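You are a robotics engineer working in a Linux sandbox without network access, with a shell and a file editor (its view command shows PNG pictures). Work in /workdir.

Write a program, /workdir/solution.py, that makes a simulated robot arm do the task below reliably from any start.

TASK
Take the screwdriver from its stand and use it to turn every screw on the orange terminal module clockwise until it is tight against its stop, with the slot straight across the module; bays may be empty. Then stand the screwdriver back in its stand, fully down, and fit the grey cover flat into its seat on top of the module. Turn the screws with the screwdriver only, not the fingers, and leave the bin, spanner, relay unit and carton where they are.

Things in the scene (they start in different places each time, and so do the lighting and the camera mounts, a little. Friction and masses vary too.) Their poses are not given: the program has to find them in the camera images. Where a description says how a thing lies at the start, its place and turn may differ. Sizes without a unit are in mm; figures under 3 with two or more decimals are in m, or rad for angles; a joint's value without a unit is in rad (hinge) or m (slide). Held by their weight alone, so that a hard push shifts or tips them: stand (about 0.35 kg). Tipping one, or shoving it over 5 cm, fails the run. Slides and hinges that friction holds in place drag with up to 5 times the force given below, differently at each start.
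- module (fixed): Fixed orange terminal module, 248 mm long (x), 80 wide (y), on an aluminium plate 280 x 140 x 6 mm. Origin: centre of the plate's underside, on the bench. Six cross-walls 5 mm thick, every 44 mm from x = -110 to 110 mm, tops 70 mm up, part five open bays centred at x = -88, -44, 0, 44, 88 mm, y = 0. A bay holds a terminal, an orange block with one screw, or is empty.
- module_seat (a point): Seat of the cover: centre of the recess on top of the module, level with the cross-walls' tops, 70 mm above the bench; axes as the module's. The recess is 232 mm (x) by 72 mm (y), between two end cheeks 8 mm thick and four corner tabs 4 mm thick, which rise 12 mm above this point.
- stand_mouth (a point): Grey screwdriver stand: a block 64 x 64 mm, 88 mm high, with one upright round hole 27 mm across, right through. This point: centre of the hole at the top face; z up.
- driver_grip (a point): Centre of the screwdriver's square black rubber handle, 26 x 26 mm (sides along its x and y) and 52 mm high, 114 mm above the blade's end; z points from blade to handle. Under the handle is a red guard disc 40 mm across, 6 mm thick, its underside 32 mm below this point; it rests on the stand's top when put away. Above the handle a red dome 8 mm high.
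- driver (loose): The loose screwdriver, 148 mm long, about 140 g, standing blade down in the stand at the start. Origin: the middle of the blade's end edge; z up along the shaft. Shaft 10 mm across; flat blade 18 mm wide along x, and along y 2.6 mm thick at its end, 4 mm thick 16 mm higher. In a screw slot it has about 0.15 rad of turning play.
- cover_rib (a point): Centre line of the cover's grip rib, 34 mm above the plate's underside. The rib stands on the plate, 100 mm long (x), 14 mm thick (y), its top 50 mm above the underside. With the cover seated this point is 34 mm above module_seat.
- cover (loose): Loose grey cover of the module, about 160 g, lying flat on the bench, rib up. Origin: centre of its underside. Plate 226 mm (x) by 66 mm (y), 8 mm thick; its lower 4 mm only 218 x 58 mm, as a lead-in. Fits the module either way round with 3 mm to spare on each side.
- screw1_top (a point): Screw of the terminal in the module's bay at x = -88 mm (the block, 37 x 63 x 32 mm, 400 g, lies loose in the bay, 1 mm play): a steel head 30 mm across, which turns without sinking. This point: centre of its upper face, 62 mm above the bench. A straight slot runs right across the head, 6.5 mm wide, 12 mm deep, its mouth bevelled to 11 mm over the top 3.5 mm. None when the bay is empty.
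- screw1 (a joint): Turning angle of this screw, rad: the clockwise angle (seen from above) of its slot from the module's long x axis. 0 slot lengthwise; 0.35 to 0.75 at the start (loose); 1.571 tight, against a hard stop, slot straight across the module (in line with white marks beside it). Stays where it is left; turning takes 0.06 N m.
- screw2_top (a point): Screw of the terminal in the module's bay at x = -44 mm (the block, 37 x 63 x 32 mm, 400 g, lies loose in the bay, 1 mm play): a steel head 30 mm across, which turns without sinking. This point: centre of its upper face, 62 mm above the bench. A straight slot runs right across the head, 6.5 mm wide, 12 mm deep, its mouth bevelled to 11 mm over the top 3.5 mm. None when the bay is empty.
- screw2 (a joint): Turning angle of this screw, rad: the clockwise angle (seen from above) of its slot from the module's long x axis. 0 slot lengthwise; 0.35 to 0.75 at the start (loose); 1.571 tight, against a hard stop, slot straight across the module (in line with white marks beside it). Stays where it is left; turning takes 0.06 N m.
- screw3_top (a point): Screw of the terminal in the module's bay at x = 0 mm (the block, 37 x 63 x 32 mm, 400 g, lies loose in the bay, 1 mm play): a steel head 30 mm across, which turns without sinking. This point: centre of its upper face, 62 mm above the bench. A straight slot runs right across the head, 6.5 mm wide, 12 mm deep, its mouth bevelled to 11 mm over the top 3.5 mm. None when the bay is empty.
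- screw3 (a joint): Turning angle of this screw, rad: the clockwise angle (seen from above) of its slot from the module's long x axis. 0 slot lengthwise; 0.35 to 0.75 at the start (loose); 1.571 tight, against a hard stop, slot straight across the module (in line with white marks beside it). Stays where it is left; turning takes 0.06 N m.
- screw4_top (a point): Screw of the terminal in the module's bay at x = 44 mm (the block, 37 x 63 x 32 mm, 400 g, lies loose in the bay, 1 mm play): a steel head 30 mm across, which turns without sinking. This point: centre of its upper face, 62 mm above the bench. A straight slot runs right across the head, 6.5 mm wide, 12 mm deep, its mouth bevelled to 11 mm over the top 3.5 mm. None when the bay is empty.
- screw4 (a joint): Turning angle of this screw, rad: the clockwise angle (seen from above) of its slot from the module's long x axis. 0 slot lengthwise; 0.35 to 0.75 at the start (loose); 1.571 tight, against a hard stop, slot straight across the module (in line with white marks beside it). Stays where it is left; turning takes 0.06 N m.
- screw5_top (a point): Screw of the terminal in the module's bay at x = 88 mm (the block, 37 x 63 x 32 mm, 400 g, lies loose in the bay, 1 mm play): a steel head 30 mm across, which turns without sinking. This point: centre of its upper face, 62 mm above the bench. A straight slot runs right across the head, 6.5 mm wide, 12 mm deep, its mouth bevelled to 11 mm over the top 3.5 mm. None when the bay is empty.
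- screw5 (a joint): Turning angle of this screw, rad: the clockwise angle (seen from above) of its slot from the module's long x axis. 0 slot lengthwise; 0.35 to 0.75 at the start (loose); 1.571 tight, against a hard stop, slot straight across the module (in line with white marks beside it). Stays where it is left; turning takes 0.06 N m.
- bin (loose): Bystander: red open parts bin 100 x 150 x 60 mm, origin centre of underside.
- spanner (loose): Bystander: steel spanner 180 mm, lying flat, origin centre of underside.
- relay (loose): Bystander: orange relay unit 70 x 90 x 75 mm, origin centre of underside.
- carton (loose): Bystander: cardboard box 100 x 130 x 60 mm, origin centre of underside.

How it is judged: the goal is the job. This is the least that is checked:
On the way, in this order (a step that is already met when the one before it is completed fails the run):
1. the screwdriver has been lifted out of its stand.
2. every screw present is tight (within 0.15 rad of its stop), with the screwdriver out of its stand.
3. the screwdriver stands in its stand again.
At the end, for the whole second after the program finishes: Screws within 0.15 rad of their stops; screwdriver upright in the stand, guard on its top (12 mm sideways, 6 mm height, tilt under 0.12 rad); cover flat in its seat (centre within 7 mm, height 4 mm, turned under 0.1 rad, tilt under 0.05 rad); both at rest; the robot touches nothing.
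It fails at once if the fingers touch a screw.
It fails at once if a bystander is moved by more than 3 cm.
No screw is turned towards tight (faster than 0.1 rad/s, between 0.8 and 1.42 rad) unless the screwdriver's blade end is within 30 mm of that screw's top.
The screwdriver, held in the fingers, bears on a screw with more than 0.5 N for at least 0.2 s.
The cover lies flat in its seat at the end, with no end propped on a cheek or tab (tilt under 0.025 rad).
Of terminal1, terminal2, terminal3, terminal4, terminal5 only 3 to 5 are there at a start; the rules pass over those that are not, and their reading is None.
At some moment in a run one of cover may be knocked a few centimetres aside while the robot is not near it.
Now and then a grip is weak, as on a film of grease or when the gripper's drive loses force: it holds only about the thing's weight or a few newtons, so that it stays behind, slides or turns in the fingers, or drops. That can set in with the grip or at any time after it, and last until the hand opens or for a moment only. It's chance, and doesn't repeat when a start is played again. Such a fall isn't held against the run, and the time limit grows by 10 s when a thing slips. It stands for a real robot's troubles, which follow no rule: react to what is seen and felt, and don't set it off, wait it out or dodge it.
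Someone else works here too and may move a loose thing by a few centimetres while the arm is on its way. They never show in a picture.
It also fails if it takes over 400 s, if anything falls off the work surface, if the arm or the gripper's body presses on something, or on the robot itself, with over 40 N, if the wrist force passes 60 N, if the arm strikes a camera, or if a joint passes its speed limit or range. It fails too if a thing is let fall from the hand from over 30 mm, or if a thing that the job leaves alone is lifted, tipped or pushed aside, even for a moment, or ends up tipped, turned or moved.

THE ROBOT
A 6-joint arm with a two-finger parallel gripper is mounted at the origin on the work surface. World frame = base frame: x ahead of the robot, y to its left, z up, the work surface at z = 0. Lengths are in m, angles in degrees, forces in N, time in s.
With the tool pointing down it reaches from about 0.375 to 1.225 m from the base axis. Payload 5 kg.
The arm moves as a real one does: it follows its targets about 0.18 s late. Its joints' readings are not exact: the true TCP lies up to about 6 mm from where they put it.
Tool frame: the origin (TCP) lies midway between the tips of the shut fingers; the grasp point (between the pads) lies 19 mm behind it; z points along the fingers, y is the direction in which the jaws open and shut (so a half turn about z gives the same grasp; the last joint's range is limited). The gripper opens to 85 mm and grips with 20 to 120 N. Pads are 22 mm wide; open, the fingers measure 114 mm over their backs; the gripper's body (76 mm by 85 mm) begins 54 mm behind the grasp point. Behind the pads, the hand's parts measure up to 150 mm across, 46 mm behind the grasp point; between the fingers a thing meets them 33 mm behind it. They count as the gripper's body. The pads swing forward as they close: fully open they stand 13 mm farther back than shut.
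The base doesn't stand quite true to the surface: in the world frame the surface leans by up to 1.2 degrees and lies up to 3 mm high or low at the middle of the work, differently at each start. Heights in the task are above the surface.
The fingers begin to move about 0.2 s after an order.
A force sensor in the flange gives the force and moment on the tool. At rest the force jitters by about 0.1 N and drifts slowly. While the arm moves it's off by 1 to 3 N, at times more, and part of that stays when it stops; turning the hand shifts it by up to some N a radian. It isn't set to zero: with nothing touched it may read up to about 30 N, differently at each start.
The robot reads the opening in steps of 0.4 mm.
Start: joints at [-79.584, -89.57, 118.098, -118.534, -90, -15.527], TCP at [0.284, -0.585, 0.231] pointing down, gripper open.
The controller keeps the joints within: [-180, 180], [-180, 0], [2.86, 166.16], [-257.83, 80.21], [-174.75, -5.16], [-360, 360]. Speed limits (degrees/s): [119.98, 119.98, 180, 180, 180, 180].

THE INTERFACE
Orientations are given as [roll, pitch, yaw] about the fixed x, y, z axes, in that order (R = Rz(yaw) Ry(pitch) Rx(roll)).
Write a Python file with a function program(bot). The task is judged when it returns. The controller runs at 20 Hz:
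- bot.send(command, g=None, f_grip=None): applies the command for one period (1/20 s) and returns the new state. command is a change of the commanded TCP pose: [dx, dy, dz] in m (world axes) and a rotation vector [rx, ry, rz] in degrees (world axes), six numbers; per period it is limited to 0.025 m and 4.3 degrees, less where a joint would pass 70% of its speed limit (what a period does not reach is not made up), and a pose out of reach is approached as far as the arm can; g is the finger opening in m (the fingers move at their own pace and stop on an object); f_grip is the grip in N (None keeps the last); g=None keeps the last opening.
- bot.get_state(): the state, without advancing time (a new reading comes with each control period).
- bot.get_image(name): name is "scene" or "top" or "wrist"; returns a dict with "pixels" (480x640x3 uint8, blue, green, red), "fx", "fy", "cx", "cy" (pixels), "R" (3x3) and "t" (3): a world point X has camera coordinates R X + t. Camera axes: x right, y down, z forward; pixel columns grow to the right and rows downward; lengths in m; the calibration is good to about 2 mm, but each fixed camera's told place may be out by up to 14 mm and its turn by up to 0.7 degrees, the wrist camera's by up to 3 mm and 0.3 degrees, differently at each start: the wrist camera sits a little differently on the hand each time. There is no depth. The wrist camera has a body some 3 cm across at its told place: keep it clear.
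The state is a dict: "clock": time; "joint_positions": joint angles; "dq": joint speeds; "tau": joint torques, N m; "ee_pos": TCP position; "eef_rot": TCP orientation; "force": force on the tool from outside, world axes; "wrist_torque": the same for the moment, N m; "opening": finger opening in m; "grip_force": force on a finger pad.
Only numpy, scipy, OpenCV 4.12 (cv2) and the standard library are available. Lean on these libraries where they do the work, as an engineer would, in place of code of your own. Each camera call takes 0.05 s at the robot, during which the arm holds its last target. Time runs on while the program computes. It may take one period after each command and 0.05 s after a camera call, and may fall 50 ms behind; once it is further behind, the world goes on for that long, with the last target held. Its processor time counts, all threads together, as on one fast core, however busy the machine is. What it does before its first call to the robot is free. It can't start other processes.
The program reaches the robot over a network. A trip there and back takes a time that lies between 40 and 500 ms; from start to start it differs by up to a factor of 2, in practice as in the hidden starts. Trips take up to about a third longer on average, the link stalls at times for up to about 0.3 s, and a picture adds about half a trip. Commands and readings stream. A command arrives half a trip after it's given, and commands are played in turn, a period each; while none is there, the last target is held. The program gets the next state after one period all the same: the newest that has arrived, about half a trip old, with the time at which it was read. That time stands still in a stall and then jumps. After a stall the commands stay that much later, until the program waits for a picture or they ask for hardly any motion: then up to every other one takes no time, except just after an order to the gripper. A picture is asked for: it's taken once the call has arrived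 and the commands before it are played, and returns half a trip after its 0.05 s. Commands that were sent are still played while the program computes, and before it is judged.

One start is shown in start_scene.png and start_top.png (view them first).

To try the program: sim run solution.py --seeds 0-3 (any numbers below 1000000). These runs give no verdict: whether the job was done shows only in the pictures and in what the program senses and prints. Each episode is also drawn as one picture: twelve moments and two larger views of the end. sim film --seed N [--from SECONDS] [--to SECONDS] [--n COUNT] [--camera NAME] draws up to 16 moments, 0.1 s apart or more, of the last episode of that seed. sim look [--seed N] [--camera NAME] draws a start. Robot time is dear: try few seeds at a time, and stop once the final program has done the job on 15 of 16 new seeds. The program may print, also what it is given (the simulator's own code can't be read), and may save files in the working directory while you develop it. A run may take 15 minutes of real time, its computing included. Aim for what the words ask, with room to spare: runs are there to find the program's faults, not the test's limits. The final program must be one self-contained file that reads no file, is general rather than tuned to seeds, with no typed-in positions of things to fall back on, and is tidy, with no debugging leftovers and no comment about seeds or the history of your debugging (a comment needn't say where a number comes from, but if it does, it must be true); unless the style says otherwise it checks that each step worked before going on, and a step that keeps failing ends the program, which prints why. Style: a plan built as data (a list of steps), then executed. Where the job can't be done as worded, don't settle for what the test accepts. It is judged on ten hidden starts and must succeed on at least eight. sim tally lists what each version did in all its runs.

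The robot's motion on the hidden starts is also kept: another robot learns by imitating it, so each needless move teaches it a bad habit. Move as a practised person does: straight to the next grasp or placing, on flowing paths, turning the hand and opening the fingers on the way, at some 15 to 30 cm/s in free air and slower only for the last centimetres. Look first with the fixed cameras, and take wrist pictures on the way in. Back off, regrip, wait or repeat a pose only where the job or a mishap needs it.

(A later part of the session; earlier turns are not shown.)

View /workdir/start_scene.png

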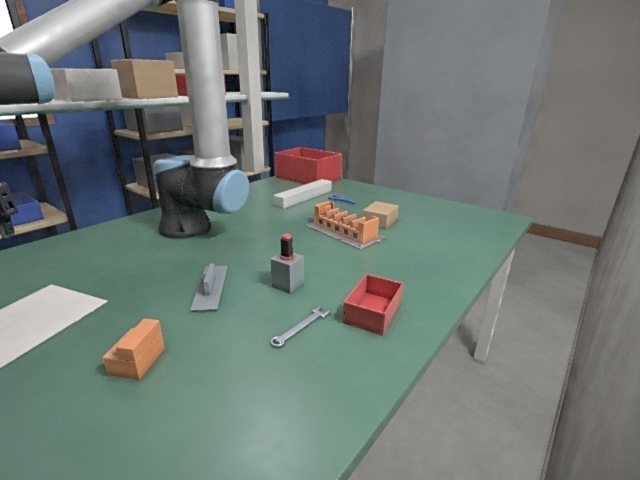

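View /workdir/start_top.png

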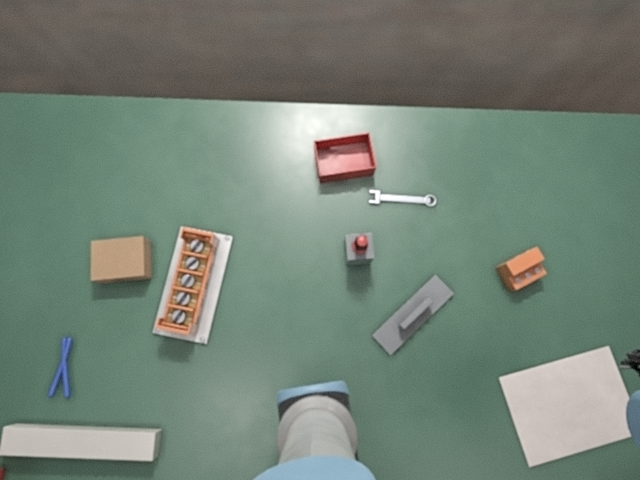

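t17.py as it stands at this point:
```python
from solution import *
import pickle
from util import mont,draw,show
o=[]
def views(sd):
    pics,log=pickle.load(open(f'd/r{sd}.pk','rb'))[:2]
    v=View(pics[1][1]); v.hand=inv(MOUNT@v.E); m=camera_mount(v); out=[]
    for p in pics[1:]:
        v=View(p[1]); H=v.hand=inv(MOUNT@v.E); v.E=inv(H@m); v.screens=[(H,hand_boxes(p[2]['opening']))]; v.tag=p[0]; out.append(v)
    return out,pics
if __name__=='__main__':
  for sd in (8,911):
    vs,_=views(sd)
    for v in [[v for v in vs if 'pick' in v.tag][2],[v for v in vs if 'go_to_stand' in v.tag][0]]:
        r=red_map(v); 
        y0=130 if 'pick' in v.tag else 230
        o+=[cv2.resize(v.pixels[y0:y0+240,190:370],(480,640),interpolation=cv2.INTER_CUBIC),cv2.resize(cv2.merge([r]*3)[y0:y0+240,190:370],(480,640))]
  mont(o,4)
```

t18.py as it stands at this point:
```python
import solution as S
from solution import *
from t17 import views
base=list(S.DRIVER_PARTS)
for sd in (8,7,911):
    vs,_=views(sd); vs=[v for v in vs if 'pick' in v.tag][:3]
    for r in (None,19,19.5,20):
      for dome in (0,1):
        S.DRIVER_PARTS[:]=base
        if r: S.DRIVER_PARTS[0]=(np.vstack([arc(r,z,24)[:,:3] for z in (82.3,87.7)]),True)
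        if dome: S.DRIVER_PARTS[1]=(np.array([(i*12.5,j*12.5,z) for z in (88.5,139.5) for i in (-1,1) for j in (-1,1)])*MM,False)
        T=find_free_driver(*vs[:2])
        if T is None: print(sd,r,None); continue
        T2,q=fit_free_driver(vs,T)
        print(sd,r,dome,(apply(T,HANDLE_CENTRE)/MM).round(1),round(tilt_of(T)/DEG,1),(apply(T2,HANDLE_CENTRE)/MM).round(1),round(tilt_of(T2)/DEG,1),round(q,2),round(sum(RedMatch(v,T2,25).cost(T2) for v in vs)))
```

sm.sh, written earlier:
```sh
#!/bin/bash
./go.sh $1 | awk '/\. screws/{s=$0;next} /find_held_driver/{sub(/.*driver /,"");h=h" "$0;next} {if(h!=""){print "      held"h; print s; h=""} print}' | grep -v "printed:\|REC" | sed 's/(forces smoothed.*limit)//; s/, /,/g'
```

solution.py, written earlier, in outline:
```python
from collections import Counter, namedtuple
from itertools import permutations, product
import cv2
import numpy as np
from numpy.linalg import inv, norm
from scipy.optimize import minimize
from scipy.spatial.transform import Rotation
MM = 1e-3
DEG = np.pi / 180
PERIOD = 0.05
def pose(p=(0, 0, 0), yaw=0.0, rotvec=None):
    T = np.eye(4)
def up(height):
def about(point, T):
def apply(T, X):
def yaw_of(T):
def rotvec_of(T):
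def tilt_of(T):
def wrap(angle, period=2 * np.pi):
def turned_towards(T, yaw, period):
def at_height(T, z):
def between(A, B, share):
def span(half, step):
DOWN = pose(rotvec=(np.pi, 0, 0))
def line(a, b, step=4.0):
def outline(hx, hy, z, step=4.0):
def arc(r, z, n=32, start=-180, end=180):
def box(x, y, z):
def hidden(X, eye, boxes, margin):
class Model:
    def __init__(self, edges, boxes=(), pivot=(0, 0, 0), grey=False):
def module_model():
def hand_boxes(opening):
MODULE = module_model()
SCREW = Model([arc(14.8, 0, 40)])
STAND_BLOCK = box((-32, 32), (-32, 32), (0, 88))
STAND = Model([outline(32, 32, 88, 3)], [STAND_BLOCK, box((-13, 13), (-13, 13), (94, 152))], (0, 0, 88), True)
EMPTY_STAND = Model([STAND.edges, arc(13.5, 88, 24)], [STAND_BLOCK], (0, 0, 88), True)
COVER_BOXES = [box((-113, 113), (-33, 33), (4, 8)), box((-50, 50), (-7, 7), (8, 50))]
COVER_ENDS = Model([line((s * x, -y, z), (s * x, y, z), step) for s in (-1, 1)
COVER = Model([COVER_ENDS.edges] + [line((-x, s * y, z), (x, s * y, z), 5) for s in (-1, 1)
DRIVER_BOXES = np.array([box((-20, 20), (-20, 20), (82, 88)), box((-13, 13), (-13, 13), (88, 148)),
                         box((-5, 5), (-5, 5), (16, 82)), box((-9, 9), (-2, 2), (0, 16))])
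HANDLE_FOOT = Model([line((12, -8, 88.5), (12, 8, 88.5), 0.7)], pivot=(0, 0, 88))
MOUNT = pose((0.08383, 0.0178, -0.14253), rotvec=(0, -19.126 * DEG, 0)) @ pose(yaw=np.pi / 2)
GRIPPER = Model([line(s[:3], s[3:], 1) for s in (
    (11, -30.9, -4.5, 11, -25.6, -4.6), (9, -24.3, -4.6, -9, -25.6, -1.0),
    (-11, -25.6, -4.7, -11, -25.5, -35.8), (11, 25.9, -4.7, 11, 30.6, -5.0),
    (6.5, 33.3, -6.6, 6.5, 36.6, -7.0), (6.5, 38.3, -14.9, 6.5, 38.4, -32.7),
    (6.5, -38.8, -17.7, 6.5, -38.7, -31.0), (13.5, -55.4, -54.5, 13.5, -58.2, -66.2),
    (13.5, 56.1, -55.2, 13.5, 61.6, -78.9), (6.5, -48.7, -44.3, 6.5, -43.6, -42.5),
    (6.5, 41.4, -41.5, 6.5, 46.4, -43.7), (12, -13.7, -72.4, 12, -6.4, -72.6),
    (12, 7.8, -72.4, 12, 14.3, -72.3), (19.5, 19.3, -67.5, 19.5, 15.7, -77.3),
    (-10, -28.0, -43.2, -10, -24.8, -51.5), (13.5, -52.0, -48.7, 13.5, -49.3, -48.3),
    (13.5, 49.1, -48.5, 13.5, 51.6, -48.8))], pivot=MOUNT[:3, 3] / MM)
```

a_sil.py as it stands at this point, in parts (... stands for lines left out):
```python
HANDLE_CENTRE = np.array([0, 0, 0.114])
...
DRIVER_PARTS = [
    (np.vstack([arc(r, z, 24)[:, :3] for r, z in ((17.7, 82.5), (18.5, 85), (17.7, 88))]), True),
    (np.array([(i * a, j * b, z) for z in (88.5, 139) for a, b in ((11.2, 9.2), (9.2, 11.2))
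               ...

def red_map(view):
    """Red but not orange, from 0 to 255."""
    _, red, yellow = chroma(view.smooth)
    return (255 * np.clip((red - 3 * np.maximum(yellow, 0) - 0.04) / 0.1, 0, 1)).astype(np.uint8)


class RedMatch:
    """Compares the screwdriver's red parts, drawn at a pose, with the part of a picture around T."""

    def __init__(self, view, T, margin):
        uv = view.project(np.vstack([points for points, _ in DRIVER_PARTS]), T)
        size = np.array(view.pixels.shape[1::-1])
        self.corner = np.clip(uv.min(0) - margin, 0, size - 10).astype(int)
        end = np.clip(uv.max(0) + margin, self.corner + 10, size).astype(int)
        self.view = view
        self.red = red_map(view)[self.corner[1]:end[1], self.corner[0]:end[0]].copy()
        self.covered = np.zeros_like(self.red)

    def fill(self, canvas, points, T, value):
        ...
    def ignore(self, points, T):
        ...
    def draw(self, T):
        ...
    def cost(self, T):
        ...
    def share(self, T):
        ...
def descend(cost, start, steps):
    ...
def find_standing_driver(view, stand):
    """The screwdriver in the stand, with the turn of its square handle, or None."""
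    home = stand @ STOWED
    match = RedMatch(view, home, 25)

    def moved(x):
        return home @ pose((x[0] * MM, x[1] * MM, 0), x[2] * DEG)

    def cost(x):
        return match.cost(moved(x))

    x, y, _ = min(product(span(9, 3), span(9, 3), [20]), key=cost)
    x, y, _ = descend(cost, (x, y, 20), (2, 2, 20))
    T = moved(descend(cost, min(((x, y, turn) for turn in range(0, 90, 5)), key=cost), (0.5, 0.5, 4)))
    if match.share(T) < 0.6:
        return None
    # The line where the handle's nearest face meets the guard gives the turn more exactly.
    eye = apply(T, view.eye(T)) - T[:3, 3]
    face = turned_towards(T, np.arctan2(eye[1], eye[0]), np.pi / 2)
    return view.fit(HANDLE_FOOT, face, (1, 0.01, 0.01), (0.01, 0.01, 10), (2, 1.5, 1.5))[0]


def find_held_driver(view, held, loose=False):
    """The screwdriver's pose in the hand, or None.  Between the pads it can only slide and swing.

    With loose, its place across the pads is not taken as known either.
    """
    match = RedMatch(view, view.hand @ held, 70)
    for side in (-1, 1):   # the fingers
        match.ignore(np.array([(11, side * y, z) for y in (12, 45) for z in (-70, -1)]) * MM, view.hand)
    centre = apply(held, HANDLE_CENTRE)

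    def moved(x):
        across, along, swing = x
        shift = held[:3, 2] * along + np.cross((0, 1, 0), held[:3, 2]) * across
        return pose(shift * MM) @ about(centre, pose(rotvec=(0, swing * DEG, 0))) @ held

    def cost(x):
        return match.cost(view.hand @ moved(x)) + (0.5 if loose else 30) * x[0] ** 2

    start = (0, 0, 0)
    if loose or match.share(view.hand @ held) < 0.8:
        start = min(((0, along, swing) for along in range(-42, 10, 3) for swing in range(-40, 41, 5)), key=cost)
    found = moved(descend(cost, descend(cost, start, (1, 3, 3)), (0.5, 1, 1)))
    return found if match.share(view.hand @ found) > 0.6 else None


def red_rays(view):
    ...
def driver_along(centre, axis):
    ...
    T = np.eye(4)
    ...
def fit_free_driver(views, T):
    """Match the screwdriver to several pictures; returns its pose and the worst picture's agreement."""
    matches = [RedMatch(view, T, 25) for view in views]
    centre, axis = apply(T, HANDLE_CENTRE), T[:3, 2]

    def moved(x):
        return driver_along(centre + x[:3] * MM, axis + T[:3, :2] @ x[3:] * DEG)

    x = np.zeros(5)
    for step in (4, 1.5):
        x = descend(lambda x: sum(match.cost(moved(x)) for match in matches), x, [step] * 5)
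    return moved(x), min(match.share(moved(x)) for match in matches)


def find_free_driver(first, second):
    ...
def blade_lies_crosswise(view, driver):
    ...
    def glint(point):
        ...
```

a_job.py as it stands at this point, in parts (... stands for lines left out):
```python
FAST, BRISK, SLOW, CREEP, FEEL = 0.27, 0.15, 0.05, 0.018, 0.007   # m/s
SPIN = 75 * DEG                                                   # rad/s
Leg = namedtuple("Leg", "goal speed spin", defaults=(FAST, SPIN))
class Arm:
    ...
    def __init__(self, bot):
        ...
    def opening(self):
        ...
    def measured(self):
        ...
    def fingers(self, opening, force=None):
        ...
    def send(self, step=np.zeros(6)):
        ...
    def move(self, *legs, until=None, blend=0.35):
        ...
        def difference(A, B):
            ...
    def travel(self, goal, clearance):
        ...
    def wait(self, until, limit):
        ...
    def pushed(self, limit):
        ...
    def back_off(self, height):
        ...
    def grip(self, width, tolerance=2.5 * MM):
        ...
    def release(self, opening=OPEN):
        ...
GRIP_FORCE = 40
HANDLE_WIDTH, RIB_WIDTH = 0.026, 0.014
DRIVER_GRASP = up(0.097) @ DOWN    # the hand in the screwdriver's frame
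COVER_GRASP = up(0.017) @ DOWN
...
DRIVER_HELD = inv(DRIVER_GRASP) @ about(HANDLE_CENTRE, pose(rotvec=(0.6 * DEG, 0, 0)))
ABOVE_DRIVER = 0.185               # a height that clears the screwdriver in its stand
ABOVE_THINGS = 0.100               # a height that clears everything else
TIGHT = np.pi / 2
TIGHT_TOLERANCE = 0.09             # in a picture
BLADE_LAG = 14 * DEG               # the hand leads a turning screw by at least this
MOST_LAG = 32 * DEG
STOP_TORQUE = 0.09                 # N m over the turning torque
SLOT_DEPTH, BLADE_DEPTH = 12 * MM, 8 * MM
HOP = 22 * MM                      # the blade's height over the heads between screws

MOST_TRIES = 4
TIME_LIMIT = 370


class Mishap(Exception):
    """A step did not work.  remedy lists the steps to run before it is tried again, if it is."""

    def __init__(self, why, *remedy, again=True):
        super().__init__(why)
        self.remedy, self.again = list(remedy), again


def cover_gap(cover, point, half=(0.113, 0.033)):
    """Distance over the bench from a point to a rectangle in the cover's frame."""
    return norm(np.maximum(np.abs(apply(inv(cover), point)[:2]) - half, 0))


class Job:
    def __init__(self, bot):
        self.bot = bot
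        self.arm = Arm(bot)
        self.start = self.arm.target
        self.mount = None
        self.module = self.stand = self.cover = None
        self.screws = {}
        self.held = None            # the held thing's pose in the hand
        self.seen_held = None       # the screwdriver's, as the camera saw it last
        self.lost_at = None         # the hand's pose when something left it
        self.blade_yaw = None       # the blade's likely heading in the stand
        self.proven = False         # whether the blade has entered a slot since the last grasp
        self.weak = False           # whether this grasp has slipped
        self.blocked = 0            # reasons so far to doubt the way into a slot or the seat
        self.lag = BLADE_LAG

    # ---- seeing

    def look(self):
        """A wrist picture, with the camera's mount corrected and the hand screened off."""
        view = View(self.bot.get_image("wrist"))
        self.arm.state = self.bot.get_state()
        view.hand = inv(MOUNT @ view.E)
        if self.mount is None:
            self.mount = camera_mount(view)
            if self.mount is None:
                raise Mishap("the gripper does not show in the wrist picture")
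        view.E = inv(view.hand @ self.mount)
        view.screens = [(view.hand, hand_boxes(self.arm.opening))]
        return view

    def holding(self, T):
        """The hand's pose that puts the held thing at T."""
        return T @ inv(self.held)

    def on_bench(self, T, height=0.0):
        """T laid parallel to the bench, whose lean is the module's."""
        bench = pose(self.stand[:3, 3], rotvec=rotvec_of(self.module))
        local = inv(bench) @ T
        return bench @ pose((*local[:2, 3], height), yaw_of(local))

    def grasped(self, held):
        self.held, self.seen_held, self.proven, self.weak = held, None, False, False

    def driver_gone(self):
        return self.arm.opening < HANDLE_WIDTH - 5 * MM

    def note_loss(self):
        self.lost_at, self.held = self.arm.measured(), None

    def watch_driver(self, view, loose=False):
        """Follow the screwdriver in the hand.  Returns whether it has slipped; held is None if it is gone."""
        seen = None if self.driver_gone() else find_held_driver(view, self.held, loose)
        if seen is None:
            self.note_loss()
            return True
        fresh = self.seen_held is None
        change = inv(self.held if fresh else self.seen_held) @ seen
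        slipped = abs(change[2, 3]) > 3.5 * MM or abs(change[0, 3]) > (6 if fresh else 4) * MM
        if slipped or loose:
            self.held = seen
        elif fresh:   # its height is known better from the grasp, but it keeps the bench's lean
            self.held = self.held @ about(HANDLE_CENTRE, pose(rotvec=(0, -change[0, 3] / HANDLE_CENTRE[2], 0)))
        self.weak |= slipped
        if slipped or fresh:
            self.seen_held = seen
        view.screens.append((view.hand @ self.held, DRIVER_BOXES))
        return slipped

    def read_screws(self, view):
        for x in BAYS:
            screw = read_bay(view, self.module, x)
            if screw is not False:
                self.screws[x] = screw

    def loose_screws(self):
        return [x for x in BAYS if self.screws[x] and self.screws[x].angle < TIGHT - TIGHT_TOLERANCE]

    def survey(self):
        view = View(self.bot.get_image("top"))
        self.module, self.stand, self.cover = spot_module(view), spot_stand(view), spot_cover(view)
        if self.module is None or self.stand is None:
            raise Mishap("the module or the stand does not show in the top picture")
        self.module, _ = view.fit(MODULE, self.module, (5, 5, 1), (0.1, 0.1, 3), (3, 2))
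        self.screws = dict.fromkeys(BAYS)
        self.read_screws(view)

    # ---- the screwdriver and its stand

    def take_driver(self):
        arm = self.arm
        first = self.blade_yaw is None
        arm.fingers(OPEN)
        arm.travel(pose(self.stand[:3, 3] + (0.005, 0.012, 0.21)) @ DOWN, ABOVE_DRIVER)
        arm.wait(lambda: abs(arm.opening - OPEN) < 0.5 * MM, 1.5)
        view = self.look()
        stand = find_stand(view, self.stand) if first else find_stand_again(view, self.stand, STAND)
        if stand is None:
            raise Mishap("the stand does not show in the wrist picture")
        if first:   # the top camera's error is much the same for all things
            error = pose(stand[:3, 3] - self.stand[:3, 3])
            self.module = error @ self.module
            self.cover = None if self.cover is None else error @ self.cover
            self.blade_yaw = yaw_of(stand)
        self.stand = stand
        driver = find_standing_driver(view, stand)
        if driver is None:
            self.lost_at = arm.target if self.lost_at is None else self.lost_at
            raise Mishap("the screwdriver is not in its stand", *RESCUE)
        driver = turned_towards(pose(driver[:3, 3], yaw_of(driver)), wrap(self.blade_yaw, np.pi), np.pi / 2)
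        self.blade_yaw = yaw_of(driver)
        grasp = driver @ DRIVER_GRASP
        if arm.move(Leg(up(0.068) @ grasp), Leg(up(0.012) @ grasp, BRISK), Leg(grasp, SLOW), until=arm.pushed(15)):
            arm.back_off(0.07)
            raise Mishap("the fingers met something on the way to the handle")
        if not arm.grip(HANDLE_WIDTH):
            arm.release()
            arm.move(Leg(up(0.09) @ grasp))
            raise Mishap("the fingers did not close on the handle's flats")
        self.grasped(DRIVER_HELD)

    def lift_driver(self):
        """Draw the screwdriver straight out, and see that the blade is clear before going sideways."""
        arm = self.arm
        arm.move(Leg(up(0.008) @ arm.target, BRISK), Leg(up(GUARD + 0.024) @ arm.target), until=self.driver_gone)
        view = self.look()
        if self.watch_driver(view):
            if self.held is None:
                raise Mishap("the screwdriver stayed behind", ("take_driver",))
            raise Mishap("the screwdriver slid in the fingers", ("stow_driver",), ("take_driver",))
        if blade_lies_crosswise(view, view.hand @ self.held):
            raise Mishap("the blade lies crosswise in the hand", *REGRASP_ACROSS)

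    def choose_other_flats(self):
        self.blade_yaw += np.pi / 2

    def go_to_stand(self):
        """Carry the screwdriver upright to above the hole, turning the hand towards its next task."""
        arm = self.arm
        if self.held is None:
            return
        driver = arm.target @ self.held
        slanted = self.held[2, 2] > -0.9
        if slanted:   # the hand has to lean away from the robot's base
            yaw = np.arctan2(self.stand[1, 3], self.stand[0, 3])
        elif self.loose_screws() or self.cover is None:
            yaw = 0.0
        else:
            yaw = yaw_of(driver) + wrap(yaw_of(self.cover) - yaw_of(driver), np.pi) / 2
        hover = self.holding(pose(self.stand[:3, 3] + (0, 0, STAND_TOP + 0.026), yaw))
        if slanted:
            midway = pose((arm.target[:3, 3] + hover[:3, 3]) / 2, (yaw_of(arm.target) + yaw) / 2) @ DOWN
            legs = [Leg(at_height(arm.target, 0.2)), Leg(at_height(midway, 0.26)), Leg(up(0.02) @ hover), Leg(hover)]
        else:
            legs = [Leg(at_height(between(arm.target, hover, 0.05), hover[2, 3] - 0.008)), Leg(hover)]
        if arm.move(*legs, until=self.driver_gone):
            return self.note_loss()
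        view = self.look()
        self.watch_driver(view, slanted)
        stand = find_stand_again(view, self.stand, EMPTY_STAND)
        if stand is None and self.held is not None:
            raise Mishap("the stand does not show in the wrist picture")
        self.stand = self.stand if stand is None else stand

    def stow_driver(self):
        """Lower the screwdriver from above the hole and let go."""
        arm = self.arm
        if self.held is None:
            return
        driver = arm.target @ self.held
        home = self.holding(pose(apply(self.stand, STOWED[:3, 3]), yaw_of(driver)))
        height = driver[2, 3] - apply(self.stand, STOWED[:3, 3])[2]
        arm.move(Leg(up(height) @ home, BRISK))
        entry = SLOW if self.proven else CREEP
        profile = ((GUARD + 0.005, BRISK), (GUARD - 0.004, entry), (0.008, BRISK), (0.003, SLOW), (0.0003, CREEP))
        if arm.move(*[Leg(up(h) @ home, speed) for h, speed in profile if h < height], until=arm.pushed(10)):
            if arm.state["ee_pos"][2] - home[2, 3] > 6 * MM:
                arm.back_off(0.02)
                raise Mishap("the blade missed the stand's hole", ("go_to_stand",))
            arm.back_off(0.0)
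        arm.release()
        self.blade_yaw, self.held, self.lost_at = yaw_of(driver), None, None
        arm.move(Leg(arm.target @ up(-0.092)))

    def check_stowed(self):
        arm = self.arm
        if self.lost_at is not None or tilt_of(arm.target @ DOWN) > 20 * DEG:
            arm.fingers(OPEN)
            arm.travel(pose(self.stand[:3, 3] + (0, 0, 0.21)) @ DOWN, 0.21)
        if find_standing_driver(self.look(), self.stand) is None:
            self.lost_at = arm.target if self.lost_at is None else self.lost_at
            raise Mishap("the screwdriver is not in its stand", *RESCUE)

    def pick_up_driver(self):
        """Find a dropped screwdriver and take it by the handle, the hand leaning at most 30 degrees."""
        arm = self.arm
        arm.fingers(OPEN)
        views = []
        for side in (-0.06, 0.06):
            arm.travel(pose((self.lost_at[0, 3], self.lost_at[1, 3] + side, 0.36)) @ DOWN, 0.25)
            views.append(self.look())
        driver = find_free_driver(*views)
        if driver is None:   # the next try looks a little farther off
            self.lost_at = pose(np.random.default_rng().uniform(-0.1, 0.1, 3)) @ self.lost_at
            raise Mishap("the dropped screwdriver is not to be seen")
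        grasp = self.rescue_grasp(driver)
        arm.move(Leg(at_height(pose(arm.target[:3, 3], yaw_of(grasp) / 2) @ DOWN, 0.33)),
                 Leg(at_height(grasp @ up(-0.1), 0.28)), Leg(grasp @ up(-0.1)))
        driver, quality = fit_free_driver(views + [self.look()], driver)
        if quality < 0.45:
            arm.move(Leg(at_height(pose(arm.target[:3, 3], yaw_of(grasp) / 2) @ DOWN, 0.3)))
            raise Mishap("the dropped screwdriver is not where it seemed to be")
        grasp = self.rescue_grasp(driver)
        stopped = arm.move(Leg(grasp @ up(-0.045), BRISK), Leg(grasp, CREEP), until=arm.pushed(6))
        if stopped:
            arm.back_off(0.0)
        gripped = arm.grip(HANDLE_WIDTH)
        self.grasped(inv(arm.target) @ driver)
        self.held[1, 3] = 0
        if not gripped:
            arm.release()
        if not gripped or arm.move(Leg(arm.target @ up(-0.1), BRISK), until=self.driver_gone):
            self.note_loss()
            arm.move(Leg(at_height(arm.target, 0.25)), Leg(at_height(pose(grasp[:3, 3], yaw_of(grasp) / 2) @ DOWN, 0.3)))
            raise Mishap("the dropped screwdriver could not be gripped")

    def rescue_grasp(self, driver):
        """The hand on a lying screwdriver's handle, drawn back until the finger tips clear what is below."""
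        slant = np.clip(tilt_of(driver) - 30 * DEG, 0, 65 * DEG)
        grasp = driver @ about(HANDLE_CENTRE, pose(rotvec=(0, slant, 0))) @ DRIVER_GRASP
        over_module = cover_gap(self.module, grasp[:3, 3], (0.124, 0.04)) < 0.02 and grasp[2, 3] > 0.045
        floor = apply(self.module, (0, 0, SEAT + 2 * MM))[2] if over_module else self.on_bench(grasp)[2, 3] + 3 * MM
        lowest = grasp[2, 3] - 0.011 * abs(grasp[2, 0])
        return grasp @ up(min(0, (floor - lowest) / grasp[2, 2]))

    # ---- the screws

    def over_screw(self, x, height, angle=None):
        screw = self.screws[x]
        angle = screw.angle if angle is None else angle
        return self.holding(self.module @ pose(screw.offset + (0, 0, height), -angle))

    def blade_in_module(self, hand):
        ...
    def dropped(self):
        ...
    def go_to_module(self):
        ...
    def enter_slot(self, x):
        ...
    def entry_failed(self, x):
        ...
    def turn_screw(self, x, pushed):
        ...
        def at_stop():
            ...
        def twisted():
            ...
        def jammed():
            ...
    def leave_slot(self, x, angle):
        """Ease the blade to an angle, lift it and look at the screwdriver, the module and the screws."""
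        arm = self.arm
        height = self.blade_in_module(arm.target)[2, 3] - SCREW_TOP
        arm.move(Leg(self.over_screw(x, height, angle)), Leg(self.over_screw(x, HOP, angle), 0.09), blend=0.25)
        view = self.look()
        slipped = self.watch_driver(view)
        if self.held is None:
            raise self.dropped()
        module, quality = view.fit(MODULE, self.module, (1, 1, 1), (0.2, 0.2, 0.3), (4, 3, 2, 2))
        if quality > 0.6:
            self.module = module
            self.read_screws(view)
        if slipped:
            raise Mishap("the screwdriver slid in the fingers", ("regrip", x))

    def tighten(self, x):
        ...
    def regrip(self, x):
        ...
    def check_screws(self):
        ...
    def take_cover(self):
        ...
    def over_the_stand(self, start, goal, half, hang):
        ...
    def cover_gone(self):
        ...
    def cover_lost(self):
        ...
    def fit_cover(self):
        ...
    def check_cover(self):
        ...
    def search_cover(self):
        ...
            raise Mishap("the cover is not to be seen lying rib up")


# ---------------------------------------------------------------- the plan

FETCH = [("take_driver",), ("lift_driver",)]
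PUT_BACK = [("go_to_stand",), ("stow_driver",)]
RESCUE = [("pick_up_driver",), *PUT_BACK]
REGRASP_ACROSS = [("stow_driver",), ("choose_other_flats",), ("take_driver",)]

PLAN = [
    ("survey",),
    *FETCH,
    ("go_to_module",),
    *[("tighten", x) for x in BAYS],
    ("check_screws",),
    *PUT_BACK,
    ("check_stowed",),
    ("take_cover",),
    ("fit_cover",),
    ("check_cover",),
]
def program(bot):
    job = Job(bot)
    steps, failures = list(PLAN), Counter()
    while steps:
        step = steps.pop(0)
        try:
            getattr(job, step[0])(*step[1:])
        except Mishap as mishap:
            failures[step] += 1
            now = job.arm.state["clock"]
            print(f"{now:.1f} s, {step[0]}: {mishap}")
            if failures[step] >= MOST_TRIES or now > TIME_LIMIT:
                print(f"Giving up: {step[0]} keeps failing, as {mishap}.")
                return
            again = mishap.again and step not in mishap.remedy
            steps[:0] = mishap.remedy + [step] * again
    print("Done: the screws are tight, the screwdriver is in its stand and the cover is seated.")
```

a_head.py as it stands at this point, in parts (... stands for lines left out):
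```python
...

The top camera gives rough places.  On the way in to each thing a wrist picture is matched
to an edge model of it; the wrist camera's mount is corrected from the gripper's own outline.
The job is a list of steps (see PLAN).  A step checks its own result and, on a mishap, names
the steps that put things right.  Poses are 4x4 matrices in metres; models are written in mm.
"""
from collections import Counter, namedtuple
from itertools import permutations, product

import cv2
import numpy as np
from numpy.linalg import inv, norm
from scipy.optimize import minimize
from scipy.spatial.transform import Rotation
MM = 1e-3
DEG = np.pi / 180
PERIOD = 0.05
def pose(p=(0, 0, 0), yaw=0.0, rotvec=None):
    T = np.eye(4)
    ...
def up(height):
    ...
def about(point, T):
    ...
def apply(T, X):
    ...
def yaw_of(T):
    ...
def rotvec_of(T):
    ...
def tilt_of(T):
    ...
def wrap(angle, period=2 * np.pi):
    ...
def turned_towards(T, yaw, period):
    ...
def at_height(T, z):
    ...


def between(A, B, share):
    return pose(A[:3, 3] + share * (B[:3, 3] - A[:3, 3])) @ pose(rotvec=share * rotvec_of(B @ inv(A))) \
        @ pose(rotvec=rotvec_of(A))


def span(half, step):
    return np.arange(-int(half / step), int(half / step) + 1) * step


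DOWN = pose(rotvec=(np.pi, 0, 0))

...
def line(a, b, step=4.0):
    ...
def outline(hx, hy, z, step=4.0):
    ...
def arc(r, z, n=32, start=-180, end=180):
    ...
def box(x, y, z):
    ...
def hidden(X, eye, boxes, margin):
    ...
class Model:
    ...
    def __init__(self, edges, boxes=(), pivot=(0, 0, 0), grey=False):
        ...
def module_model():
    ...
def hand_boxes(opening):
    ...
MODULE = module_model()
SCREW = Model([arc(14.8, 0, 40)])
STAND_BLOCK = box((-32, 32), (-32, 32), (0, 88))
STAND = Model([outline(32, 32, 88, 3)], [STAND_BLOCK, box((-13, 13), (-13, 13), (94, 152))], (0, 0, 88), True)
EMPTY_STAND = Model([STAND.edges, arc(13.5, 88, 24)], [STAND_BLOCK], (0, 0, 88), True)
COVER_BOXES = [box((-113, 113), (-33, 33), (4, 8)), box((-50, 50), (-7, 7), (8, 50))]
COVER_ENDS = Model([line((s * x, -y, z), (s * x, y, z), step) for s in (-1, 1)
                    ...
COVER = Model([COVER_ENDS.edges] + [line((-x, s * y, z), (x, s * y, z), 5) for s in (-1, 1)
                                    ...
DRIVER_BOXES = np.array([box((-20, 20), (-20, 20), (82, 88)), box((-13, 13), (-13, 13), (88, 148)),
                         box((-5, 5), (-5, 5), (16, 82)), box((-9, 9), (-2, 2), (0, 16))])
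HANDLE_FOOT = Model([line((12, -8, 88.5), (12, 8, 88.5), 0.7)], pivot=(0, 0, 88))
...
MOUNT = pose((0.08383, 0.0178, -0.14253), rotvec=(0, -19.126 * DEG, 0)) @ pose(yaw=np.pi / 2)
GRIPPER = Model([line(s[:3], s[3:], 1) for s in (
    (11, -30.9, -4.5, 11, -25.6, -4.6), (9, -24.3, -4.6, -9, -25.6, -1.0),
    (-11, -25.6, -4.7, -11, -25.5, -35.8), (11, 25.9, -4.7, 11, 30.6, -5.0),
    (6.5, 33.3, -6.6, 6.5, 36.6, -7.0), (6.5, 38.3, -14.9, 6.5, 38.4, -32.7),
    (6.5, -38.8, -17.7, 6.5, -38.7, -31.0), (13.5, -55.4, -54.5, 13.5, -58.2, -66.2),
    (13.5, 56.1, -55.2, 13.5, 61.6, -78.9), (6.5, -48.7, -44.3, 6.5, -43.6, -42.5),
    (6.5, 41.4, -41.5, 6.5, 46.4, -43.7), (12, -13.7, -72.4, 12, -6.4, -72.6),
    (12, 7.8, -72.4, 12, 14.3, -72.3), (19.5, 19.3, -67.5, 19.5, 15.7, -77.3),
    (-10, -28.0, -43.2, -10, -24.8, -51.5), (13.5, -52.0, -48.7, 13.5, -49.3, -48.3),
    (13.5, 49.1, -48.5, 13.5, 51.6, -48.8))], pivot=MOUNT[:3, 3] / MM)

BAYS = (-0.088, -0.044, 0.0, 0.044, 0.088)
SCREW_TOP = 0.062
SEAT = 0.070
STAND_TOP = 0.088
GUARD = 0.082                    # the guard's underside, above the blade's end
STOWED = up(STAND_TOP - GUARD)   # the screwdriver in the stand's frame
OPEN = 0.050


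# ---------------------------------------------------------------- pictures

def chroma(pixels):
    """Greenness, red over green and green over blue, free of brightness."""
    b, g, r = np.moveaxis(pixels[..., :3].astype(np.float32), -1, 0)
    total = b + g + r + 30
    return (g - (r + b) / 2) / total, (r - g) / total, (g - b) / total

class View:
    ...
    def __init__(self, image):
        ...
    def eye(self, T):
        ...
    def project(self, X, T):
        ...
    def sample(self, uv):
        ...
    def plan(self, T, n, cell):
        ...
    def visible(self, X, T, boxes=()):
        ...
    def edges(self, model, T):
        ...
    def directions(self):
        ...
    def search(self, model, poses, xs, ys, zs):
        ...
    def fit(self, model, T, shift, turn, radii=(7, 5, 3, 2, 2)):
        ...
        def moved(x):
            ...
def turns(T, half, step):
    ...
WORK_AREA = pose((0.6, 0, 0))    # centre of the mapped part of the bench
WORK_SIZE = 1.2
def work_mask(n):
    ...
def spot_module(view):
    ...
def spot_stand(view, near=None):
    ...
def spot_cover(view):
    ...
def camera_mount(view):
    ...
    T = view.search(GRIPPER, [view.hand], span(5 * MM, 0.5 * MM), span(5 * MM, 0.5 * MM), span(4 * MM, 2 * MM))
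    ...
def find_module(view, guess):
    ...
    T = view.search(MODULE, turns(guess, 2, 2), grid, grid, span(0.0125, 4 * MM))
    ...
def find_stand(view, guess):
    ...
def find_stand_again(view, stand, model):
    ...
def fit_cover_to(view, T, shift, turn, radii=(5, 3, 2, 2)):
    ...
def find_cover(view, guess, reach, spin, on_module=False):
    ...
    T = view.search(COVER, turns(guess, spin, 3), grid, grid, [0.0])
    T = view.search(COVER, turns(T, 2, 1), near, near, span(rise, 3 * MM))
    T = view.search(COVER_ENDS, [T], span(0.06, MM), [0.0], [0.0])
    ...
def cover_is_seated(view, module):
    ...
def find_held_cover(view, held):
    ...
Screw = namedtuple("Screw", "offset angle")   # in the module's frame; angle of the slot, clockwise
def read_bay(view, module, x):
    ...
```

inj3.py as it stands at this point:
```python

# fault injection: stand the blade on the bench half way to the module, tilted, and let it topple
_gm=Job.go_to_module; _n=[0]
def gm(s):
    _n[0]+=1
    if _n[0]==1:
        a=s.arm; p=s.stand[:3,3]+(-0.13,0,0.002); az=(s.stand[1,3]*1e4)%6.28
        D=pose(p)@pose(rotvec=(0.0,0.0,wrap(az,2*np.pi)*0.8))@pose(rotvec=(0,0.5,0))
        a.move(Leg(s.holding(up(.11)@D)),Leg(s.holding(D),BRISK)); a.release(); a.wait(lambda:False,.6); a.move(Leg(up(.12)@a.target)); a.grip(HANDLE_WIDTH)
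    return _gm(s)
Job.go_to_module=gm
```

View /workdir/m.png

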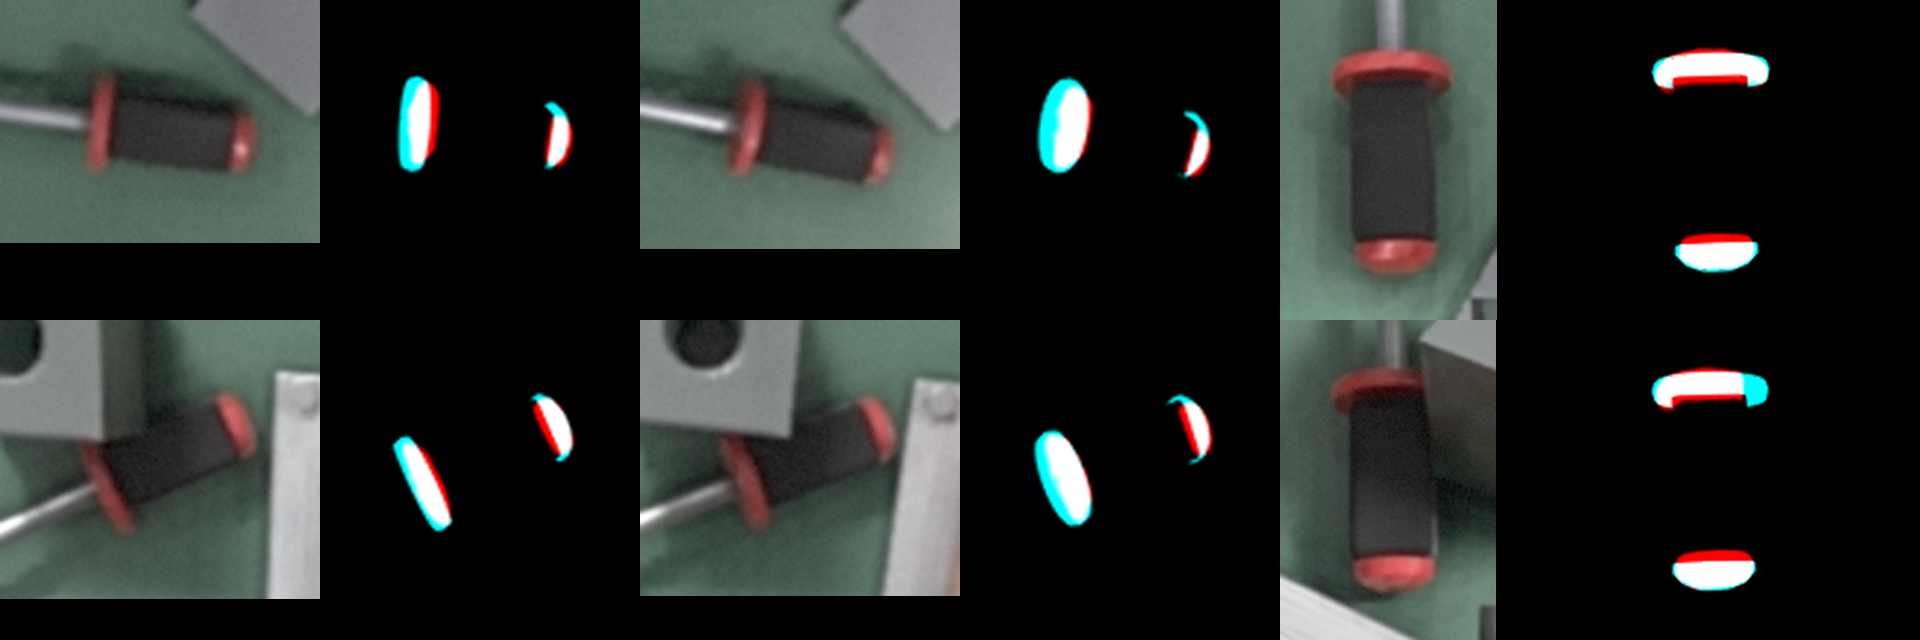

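```bash
cd /workdir && cat > t18.py <<'E'
import solution as S
from solution import *
from t17 import views
base=list(S.DRIVER_PARTS); rm=S.red_map
def mk(lo,w):
    def f(v):
        b,g,r=np.moveaxis(v.smooth[...,:3],-1,0)
        return (255*np.clip((r-g-3*np.maximum(g-b-12,0)-lo)/w,0,1)).astype(np.uint8)
    return f
for sd in (8,7,911):
    vs,_=views(sd); vs=[v for v in vs if 'pick' in v.tag][:3]
    S.red_map=rm; S.DRIVER_PARTS[:]=base; T0=find_free_driver(*vs[:2])
    for lo,w in ((5,50),(10,30),(15,40)):
        S.red_map=mk(lo,w)
        for r in (None,19.5):
          S.DRIVER_PARTS[:]=base
          if r: S.DRIVER_PARTS[:]=[(np.vstack([arc(r,z,24)[:,:3] for z in (82.3,87.7)]),True),(np.array([(i*12.5,j*12.5,z) for z in (88.5,139.5) for i in (-1,1) for j in (-1,1)])*MM,False),
            (np.vstack([arc(r, z, 24)[:, :3] for r, z in ((12.8, 140), (12.8, 143.4), (10, 146.6), (5, 148))]), True)]
          T,_=fit_free_driver(vs[:2],T0); T2,q=fit_free_driver(vs,T)
          print(sd,lo,w,r,(apply(T,HANDLE_CENTRE)/MM).round(1),round(tilt_of(T)/DEG,1),(apply(T2,HANDLE_CENTRE)/MM).round(1),round(tilt_of(T2)/DEG,1),round(q,2),round(sum(RedMatch(v,T2,25).cost(T2) for v in vs)))
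E
python3 t18.py
```

```text
8 5 50 None [ 402.9 -164.2    9.9] 101.1 [ 405.4 -163.7   17.1] 99.6 0.67 381
8 5 50 19.5 [ 401.7 -163.8    6.4] 100.4 [ 405.4 -163.4   14.5] 100.1 0.62 421
8 10 30 None [ 402.5 -164.    10.3] 102.3 [ 405.5 -163.9   17.6] 99.6 0.74 441
8 10 30 19.5 [ 401.9 -164.     8.3] 101.5 [ 405.5 -163.7   15.1] 100.6 0.68 501
8 15 40 None [ 402.2 -163.9    9.3] 100.4 [ 405.7 -163.3   16.1] 100.9 0.64 403
8 15 40 19.5 [ 401.3 -163.7    6.6] 99.4 [ 405.4 -163.3   14.2] 100.1 0.58 452
7 5 50 None [ 575.6 -132.     6.5] 98.2 [ 575.9 -131.3   11.1] 96.3 0.74 443
7 5 50 19.5 [ 575.8 -132.2    2.7] 94.7 [ 576.3 -131.6    9.8] 96.9 0.72 528
7 10 30 None [ 575.7 -132.2    7.4] 99.2 [ 576.1 -131.7   11.7] 94.1 0.8 466
7 10 30 19.5 [ 575.8 -132.6    4.7] 95.9 [ 576.5 -131.7    9.9] 95.6 0.77 550
7 15 40 None [ 575.5 -131.9    4.2] 95.9 [ 575.9 -131.3   10.6] 96.1 0.68 485
7 15 40 19.5 [ 575.4 -132.6    1.5] 93.1 [ 576.  -131.3    9. ] 96.9 0.64 588
911 5 50 None [498.2 -76.1  -1.1] 105.3 [499.3 -72.5   7.4] 107.8 0.73 284
911 5 50 19.5 [498.6 -75.8  -0.7] 104.6 [499.6 -72.4   6.2] 105.5 0.72 344
911 10 30 None [498.6 -76.4  -0.6] 107.0 [499.5 -72.3   8.1] 108.5 0.78 289
911 10 30 19.5 [498.2 -76.7  -2. ] 106.4 [499.7 -72.4   6.5] 105.5 0.77 360
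911 15 40 None [498.5 -76.2   0.2] 104.7 [499.2 -72.7   7.2] 108.2 0.66 342
911 15 40 19.5 [498.8 -75.7   0.4] 104.6 [498.4 -72.7   4.1] 106.0 0.63 415
```

```bash
cd /workdir && python3 - <<'E'
import re
s=open('a_sil.py').read()
s=s.replace('''class RedMatch:
    """Compares the screwdriver's red parts, drawn at a pose, with the part of a picture around T."""

    def __init__(self, view, T, margin):''','''def bright_red_map(view):
    """The same, but it does not spread onto the black handle, which matters in a view from the side."""
    b, g, r = np.moveaxis(view.smooth[..., :3], -1, 0)
    return (255 * np.clip((r - g - 3 * np.maximum(g - b - 12, 0) - 8) / 40, 0, 1)).astype(np.uint8)


class RedMatch:
    """Compares the screwdriver's red parts, drawn at a pose, with the part of a picture around T."""

    def __init__(self, view, T, margin, redness=red_map):''')
s=s.replace("self.red = red_map(view)[","self.red = redness(view)[")
s=s.replace("matches = [RedMatch(view, T, 25) for view in views]","matches = [RedMatch(view, T, 25, bright_red_map) for view in views]")
s=s.replace('''def find_held_driver(view, held, loose=False):
    """The screwdriver's pose in the hand, or None.  Between the pads it can only slide and swing.

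    With loose, its place across the pads is not taken as known either.
    """''','''def find_held_driver(view, held):
    """The screwdriver's pose in the hand, or None.  Between the pads it can only slide and swing."""''')
s=s.replace("(0.5 if loose else 30) * x[0] ** 2","30 * x[0] ** 2").replace("if loose or match.share","if match.share")
open('a_sil.py','w').write(s)

s=open('a_job.py').read()
def rep(a,b):
    global s
    assert s.count(a)==1,a
    s=s.replace(a,b)
rep("def watch_driver(self, view, loose=False):","def watch_driver(self, view):")
rep("find_held_driver(view, self.held, loose)","find_held_driver(view, self.held)")
rep("if slipped or loose:","if slipped:")
rep('''        self.lag = BLADE_LAG

''','''        self.lag = BLADE_LAG
        self.aims = cycle(AIMS)
        self.glances = cycle(GLANCES)

''')
rep('''MOST_TRIES = 4
''','''AIMS = (0.0, 0.008, -0.008, 0.015)                      # where to try the hole with a dropped screwdriver
GLANCES = ((0, 0), (0.1, 0), (-0.08, 0.1), (-0.08, -0.1))   # where to look for one, around the place of loss

MOST_TRIES = 4
''')
a=s.index("    def go_to_stand(self):"); b=s.index("    def check_stowed(self):")
s=s[:a]+'''    def go_to_stand(self):
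        """Carry the screwdriver to above the hole, turning the hand towards its next task."""
        arm = self.arm
        if self.held is None:
            return
        yaw = yaw_of(arm.target @ self.held)
        yaw = 0.0 if self.loose_screws() or self.cover is None else yaw + wrap(yaw_of(self.cover) - yaw, np.pi) / 2
        hover = self.over_hole(yaw)
        if arm.move(Leg(at_height(between(arm.target, hover, 0.05), hover[2, 3] - 0.008)), Leg(hover),
                    until=self.driver_gone):
            return self.note_loss()
        view = self.look()
        self.watch_driver(view)
        stand = find_stand_again(view, self.stand, EMPTY_STAND)
        if stand is None and self.held is not None:
            raise Mishap("the stand does not show in the wrist picture")
        self.stand = self.stand if stand is None else stand

    def over_hole(self, yaw):
        return self.holding(pose(self.stand[:3, 3] + (0, 0, STAND_TOP + 0.026), yaw))

    def stow_driver(self, by_feel=False):
        """Lower the screwdriver from above the hole and let go."""
        arm = self.arm
        if self.held is None:
            return
        driver = arm.target @ self.held
        home = pose(apply(self.stand, STOWED[:3, 3]), yaw_of(driver))
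        height = driver[2, 3] - home[2, 3]
        aim, doubt, entry = (next(self.aims), 0.01, FEEL) if by_feel else (0, 0.005, SLOW if self.proven else CREEP)

        def above_home(h):
            return self.holding(home @ pose((aim * min(h / GUARD, 1), 0, h)))

        arm.move(Leg(above_home(height), BRISK))
        profile = ((GUARD + doubt, BRISK), (GUARD - doubt, entry), (0.003 + doubt, SLOW if by_feel else BRISK),
                   (0.003, FEEL if by_feel else SLOW), (0.0003, FEEL if by_feel else CREEP))
        if arm.move(*[Leg(above_home(h), speed) for h, speed in profile if h < height],
                    until=arm.pushed(7 if by_feel else 10)):
            if arm.state["ee_pos"][2] - above_home(0)[2, 3] > 0.002 + doubt:
                arm.back_off(0.02)
                raise Mishap("the blade missed the stand's hole", *([] if by_feel else [("go_to_stand",)]))
            arm.back_off(0.0)
        arm.release()
        self.blade_yaw, self.held, self.lost_at = yaw_of(driver), None, None
        arm.move(Leg(arm.target @ up(-0.092)))

'''+s[b:]
a=s.index("    def pick_up_driver(self):"); b=s.index("    # ---- the screws\n")
s=s[:a]+'''    # ---- a dropped screwdriver

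    def straighten_up(self):
        arm = self.arm
        arm.move(Leg(at_height(arm.target, max(arm.target[2, 3], 0.22))),
                 Leg(pose((*arm.target[:2, 3], 0.3), yaw_of(arm.target) / 2) @ DOWN))

    def pick_up_driver(self):
        """Find the screwdriver in two pictures from above and take it by the handle."""
        arm = self.arm
        arm.fingers(OPEN)
        x, y = self.lost_at[:2, 3] + next(self.glances)
        views = []
        for side in (-0.06, 0.06):
            arm.travel(pose((max(x, 0.42), y + side, 0.36)) @ DOWN, 0.25)
            views.append(self.look())
        driver = find_free_driver(*views)
        if driver is None:
            raise Mishap("the dropped screwdriver is not to be seen")
        self.lost_at, self.glances = pose(apply(driver, HANDLE_CENTRE)), cycle(GLANCES)
        grasp = self.rescue_grasp(driver)
        if not self.has_room(grasp):
            raise Mishap("the dropped screwdriver lies where the hand cannot take it", fatal=True)
        arm.move(Leg(pose((*arm.target[:2, 3], 0.33), yaw_of(grasp) / 2) @ DOWN),
                 Leg(at_height(grasp @ up(-0.1), 0.28)), Leg(grasp @ up(-0.1)))
        driver, quality = fit_free_driver(views + [self.look()], driver)
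        if quality < 0.45:
            self.straighten_up()
            raise Mishap("the dropped screwdriver is not where it seemed to be")
        grasp = self.rescue_grasp(driver)
        if arm.move(Leg(grasp @ up(-0.045), SLOW), Leg(grasp, CREEP), until=arm.pushed(6)):
            arm.back_off(0.0)
        gripped = arm.grip(HANDLE_WIDTH)
        self.grasped(inv(arm.target) @ driver)
        self.held[1, 3] = 0
        if not gripped:
            arm.release()
        if arm.move(Leg(arm.target @ up(-0.1), BRISK), until=self.driver_gone) or not gripped:
            self.note_loss()
            self.straighten_up()
            raise Mishap("the dropped screwdriver could not be gripped")
        self.aims = cycle(AIMS)

    def rescue_grasp(self, driver):
        """The hand on the handle, leaning some 30 degrees and drawn back until the finger tips clear what is below."""
        slant = np.clip(tilt_of(driver) - 30 * DEG, 0, 65 * DEG)
        grasp = driver @ about(HANDLE_CENTRE, pose(rotvec=(0, slant, 0))) @ DRIVER_GRASP
        over_module = gap(self.module, grasp[:3, 3], (0.124, 0.04)) < 0.02 and grasp[2, 3] > 0.045
        floor = apply(self.module, (0, 0, SEAT + 2 * MM))[2] if over_module else self.on_bench(grasp)[2, 3] + 3 * MM
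        lowest = grasp[2, 3] - 0.011 * abs(grasp[2, 0])
        return grasp @ up(min(0, (floor - lowest) / grasp[2, 2]))

    def has_room(self, hand):
        """Whether the hand keeps clear of the module, the stand and the robot's own base."""
        points = apply(hand, np.vstack([list(product(*np.linspace(*b, 5).T)) for b in HAND_BOXES]))
        for T, boxes in ((self.module, MODULE.boxes), (self.stand, STAND_BLOCK[None])):
            local = apply(inv(T), points)[:, None]
            if ((local > boxes[:, 0] + 2 * MM) & (local < boxes[:, 1] - 2 * MM)).all(2).any():
                return False
        return norm(apply(hand, (0, 0, -0.25))[:2]) > 0.33

    def right_driver(self):
        """Bring the rescued screwdriver upright over the hole, the hand leaning away from the robot's base."""
        arm = self.arm
        yaw = np.arctan2(self.stand[1, 3], self.stand[0, 3])
        hover = self.over_hole(yaw)
        midway = pose((*(arm.target + hover)[:2, 3] / 2, 0.26), (yaw_of(arm.target) + yaw) / 2) @ DOWN
        if arm.move(Leg(at_height(arm.target, 0.2)), Leg(midway), Leg(up(0.02) @ hover), Leg(hover),
                    until=self.driver_gone):
            self.note_loss()

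'''+s[b:]
rep('''RESCUE = [("pick_up_driver",), *PUT_BACK]''','''RESCUE = [("pick_up_driver",), ("right_driver",), ("stow_driver", True)]''')
rep('''    """A step did not work.  remedy lists the steps to run before it is tried again, if it is."""

    def __init__(self, why, *remedy, again=True):
        super().__init__(why)
        self.remedy, self.again = list(remedy), again


def cover_gap(cover, point, half=(0.113, 0.033)):
    """Distance over the bench from a point to a rectangle in the cover's frame."""
    return norm(np.maximum(np.abs(apply(inv(cover), point)[:2]) - half, 0))
''','''    """A step did not work.  remedy lists the steps to run before it is tried again, if it is."""

    def __init__(self, why, *remedy, again=True, fatal=False):
        super().__init__(why)
        self.remedy, self.again, self.fatal = list(remedy), again, fatal
''')
s=s.replace("cover_gap(","gap(")
rep('''            if failures[step] >= MOST_TRIES or now > TIME_LIMIT:
                print(f"Giving up: {step[0]} keeps failing, as {mishap}.")''','''            if mishap.fatal or failures[step] >= MOST_TRIES or now > TIME_LIMIT:
                print(f"Giving up at {step[0]} after {failures[step]} tries: {mishap}.")''')
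open('a_job.py','w').write(s)

s=open('a_head.py').read()
rep("from itertools import permutations, product","from itertools import cycle, permutations, product")
rep('''def span(half, step):''','''def gap(T, point, half):
    """Distance over the bench from a point to a rectangle centred on T."""
    return norm(np.maximum(np.abs(apply(inv(T), point)[:2]) - half, 0))


def span(half, step):''')
rep('''OPEN = 0.050
''','''OPEN = 0.050
# The room that the open hand takes up: fingers, links and body.
HAND_BOXES = [box((-11, 11), (-38, 38), (-45, -5)), box((-14, 14), (-60, 60), (-75, -45)),
              box((-38, 38), (-60, 60), (-150, -75))]
''')
open('a_head.py','w').write(s)
E
sed -i 's/p=s.stand\[:3,3\]+(-0.13,0,0.002)/p=s.stand[:3,3]+(-0.10,-0.06,0.002)/' inj3.py; EXTRA=inj3.py ./sm.sh 8
```

```text
seed 8: ran (86.91 s,0.96 s of it while the program computed)
  peaks : {'wrist_N': 41.93,'joint_speed': 0.51}; upsets: ['cover was moved 16 mm at 8.8 s','cover knocked at 26.1 s']
      held [-1.4,-0.6,0.8]
      . screws [31,None,40,23,43] lag 14 t 0.0
    12.1 s,go_to_module: the screwdriver dropped
      . fit_free_driver ([384.0,-230.9,8.4,-39.9,-70.7,-47.5],78,0.67)
      . fit_free_driver ([382.5,-230.6,7.0,101.4,-57.2,82.3],101,0.86)
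      . find_free_driver [382.5,-230.6,7.0,101.4,-57.2,82.3]
      . fit_free_driver ([384.5,-229.8,12.6,103.6,-57.9,81.0],103,0.8)
    30.9 s,stow_driver: the blade missed the stand's hole
      held [-0.4,-0.9,0.4] [-0.4,-0.5,0.5] [0.4,0.1,0.5] [0.3,0.0,0.5] [0.4,-0.1,0.5] [0.4,-0.3,0.4] [-0.4,-1.0,0.4]
      . screws [91,None,91,91,90] lag 14 t 69.0
      . find_cover ([-14.5,60.5,-0.3,0.2,-0.3,5.9],0.92)
      . fitcover find_held_cover [-0.4,0.2,-0.4,0.0,0.5,0.1] 0.9
      . find_held_cover [-0.4,0.2,-0.4,0.0,0.5,0.1]
      . fitcover cover_is_seated [-0.8,0.2,-0.5,0.0,-0.1,0.0] 0.75
    Done: the screws are tight,the screwdriver is in its stand and the cover is seated.
1 run
```

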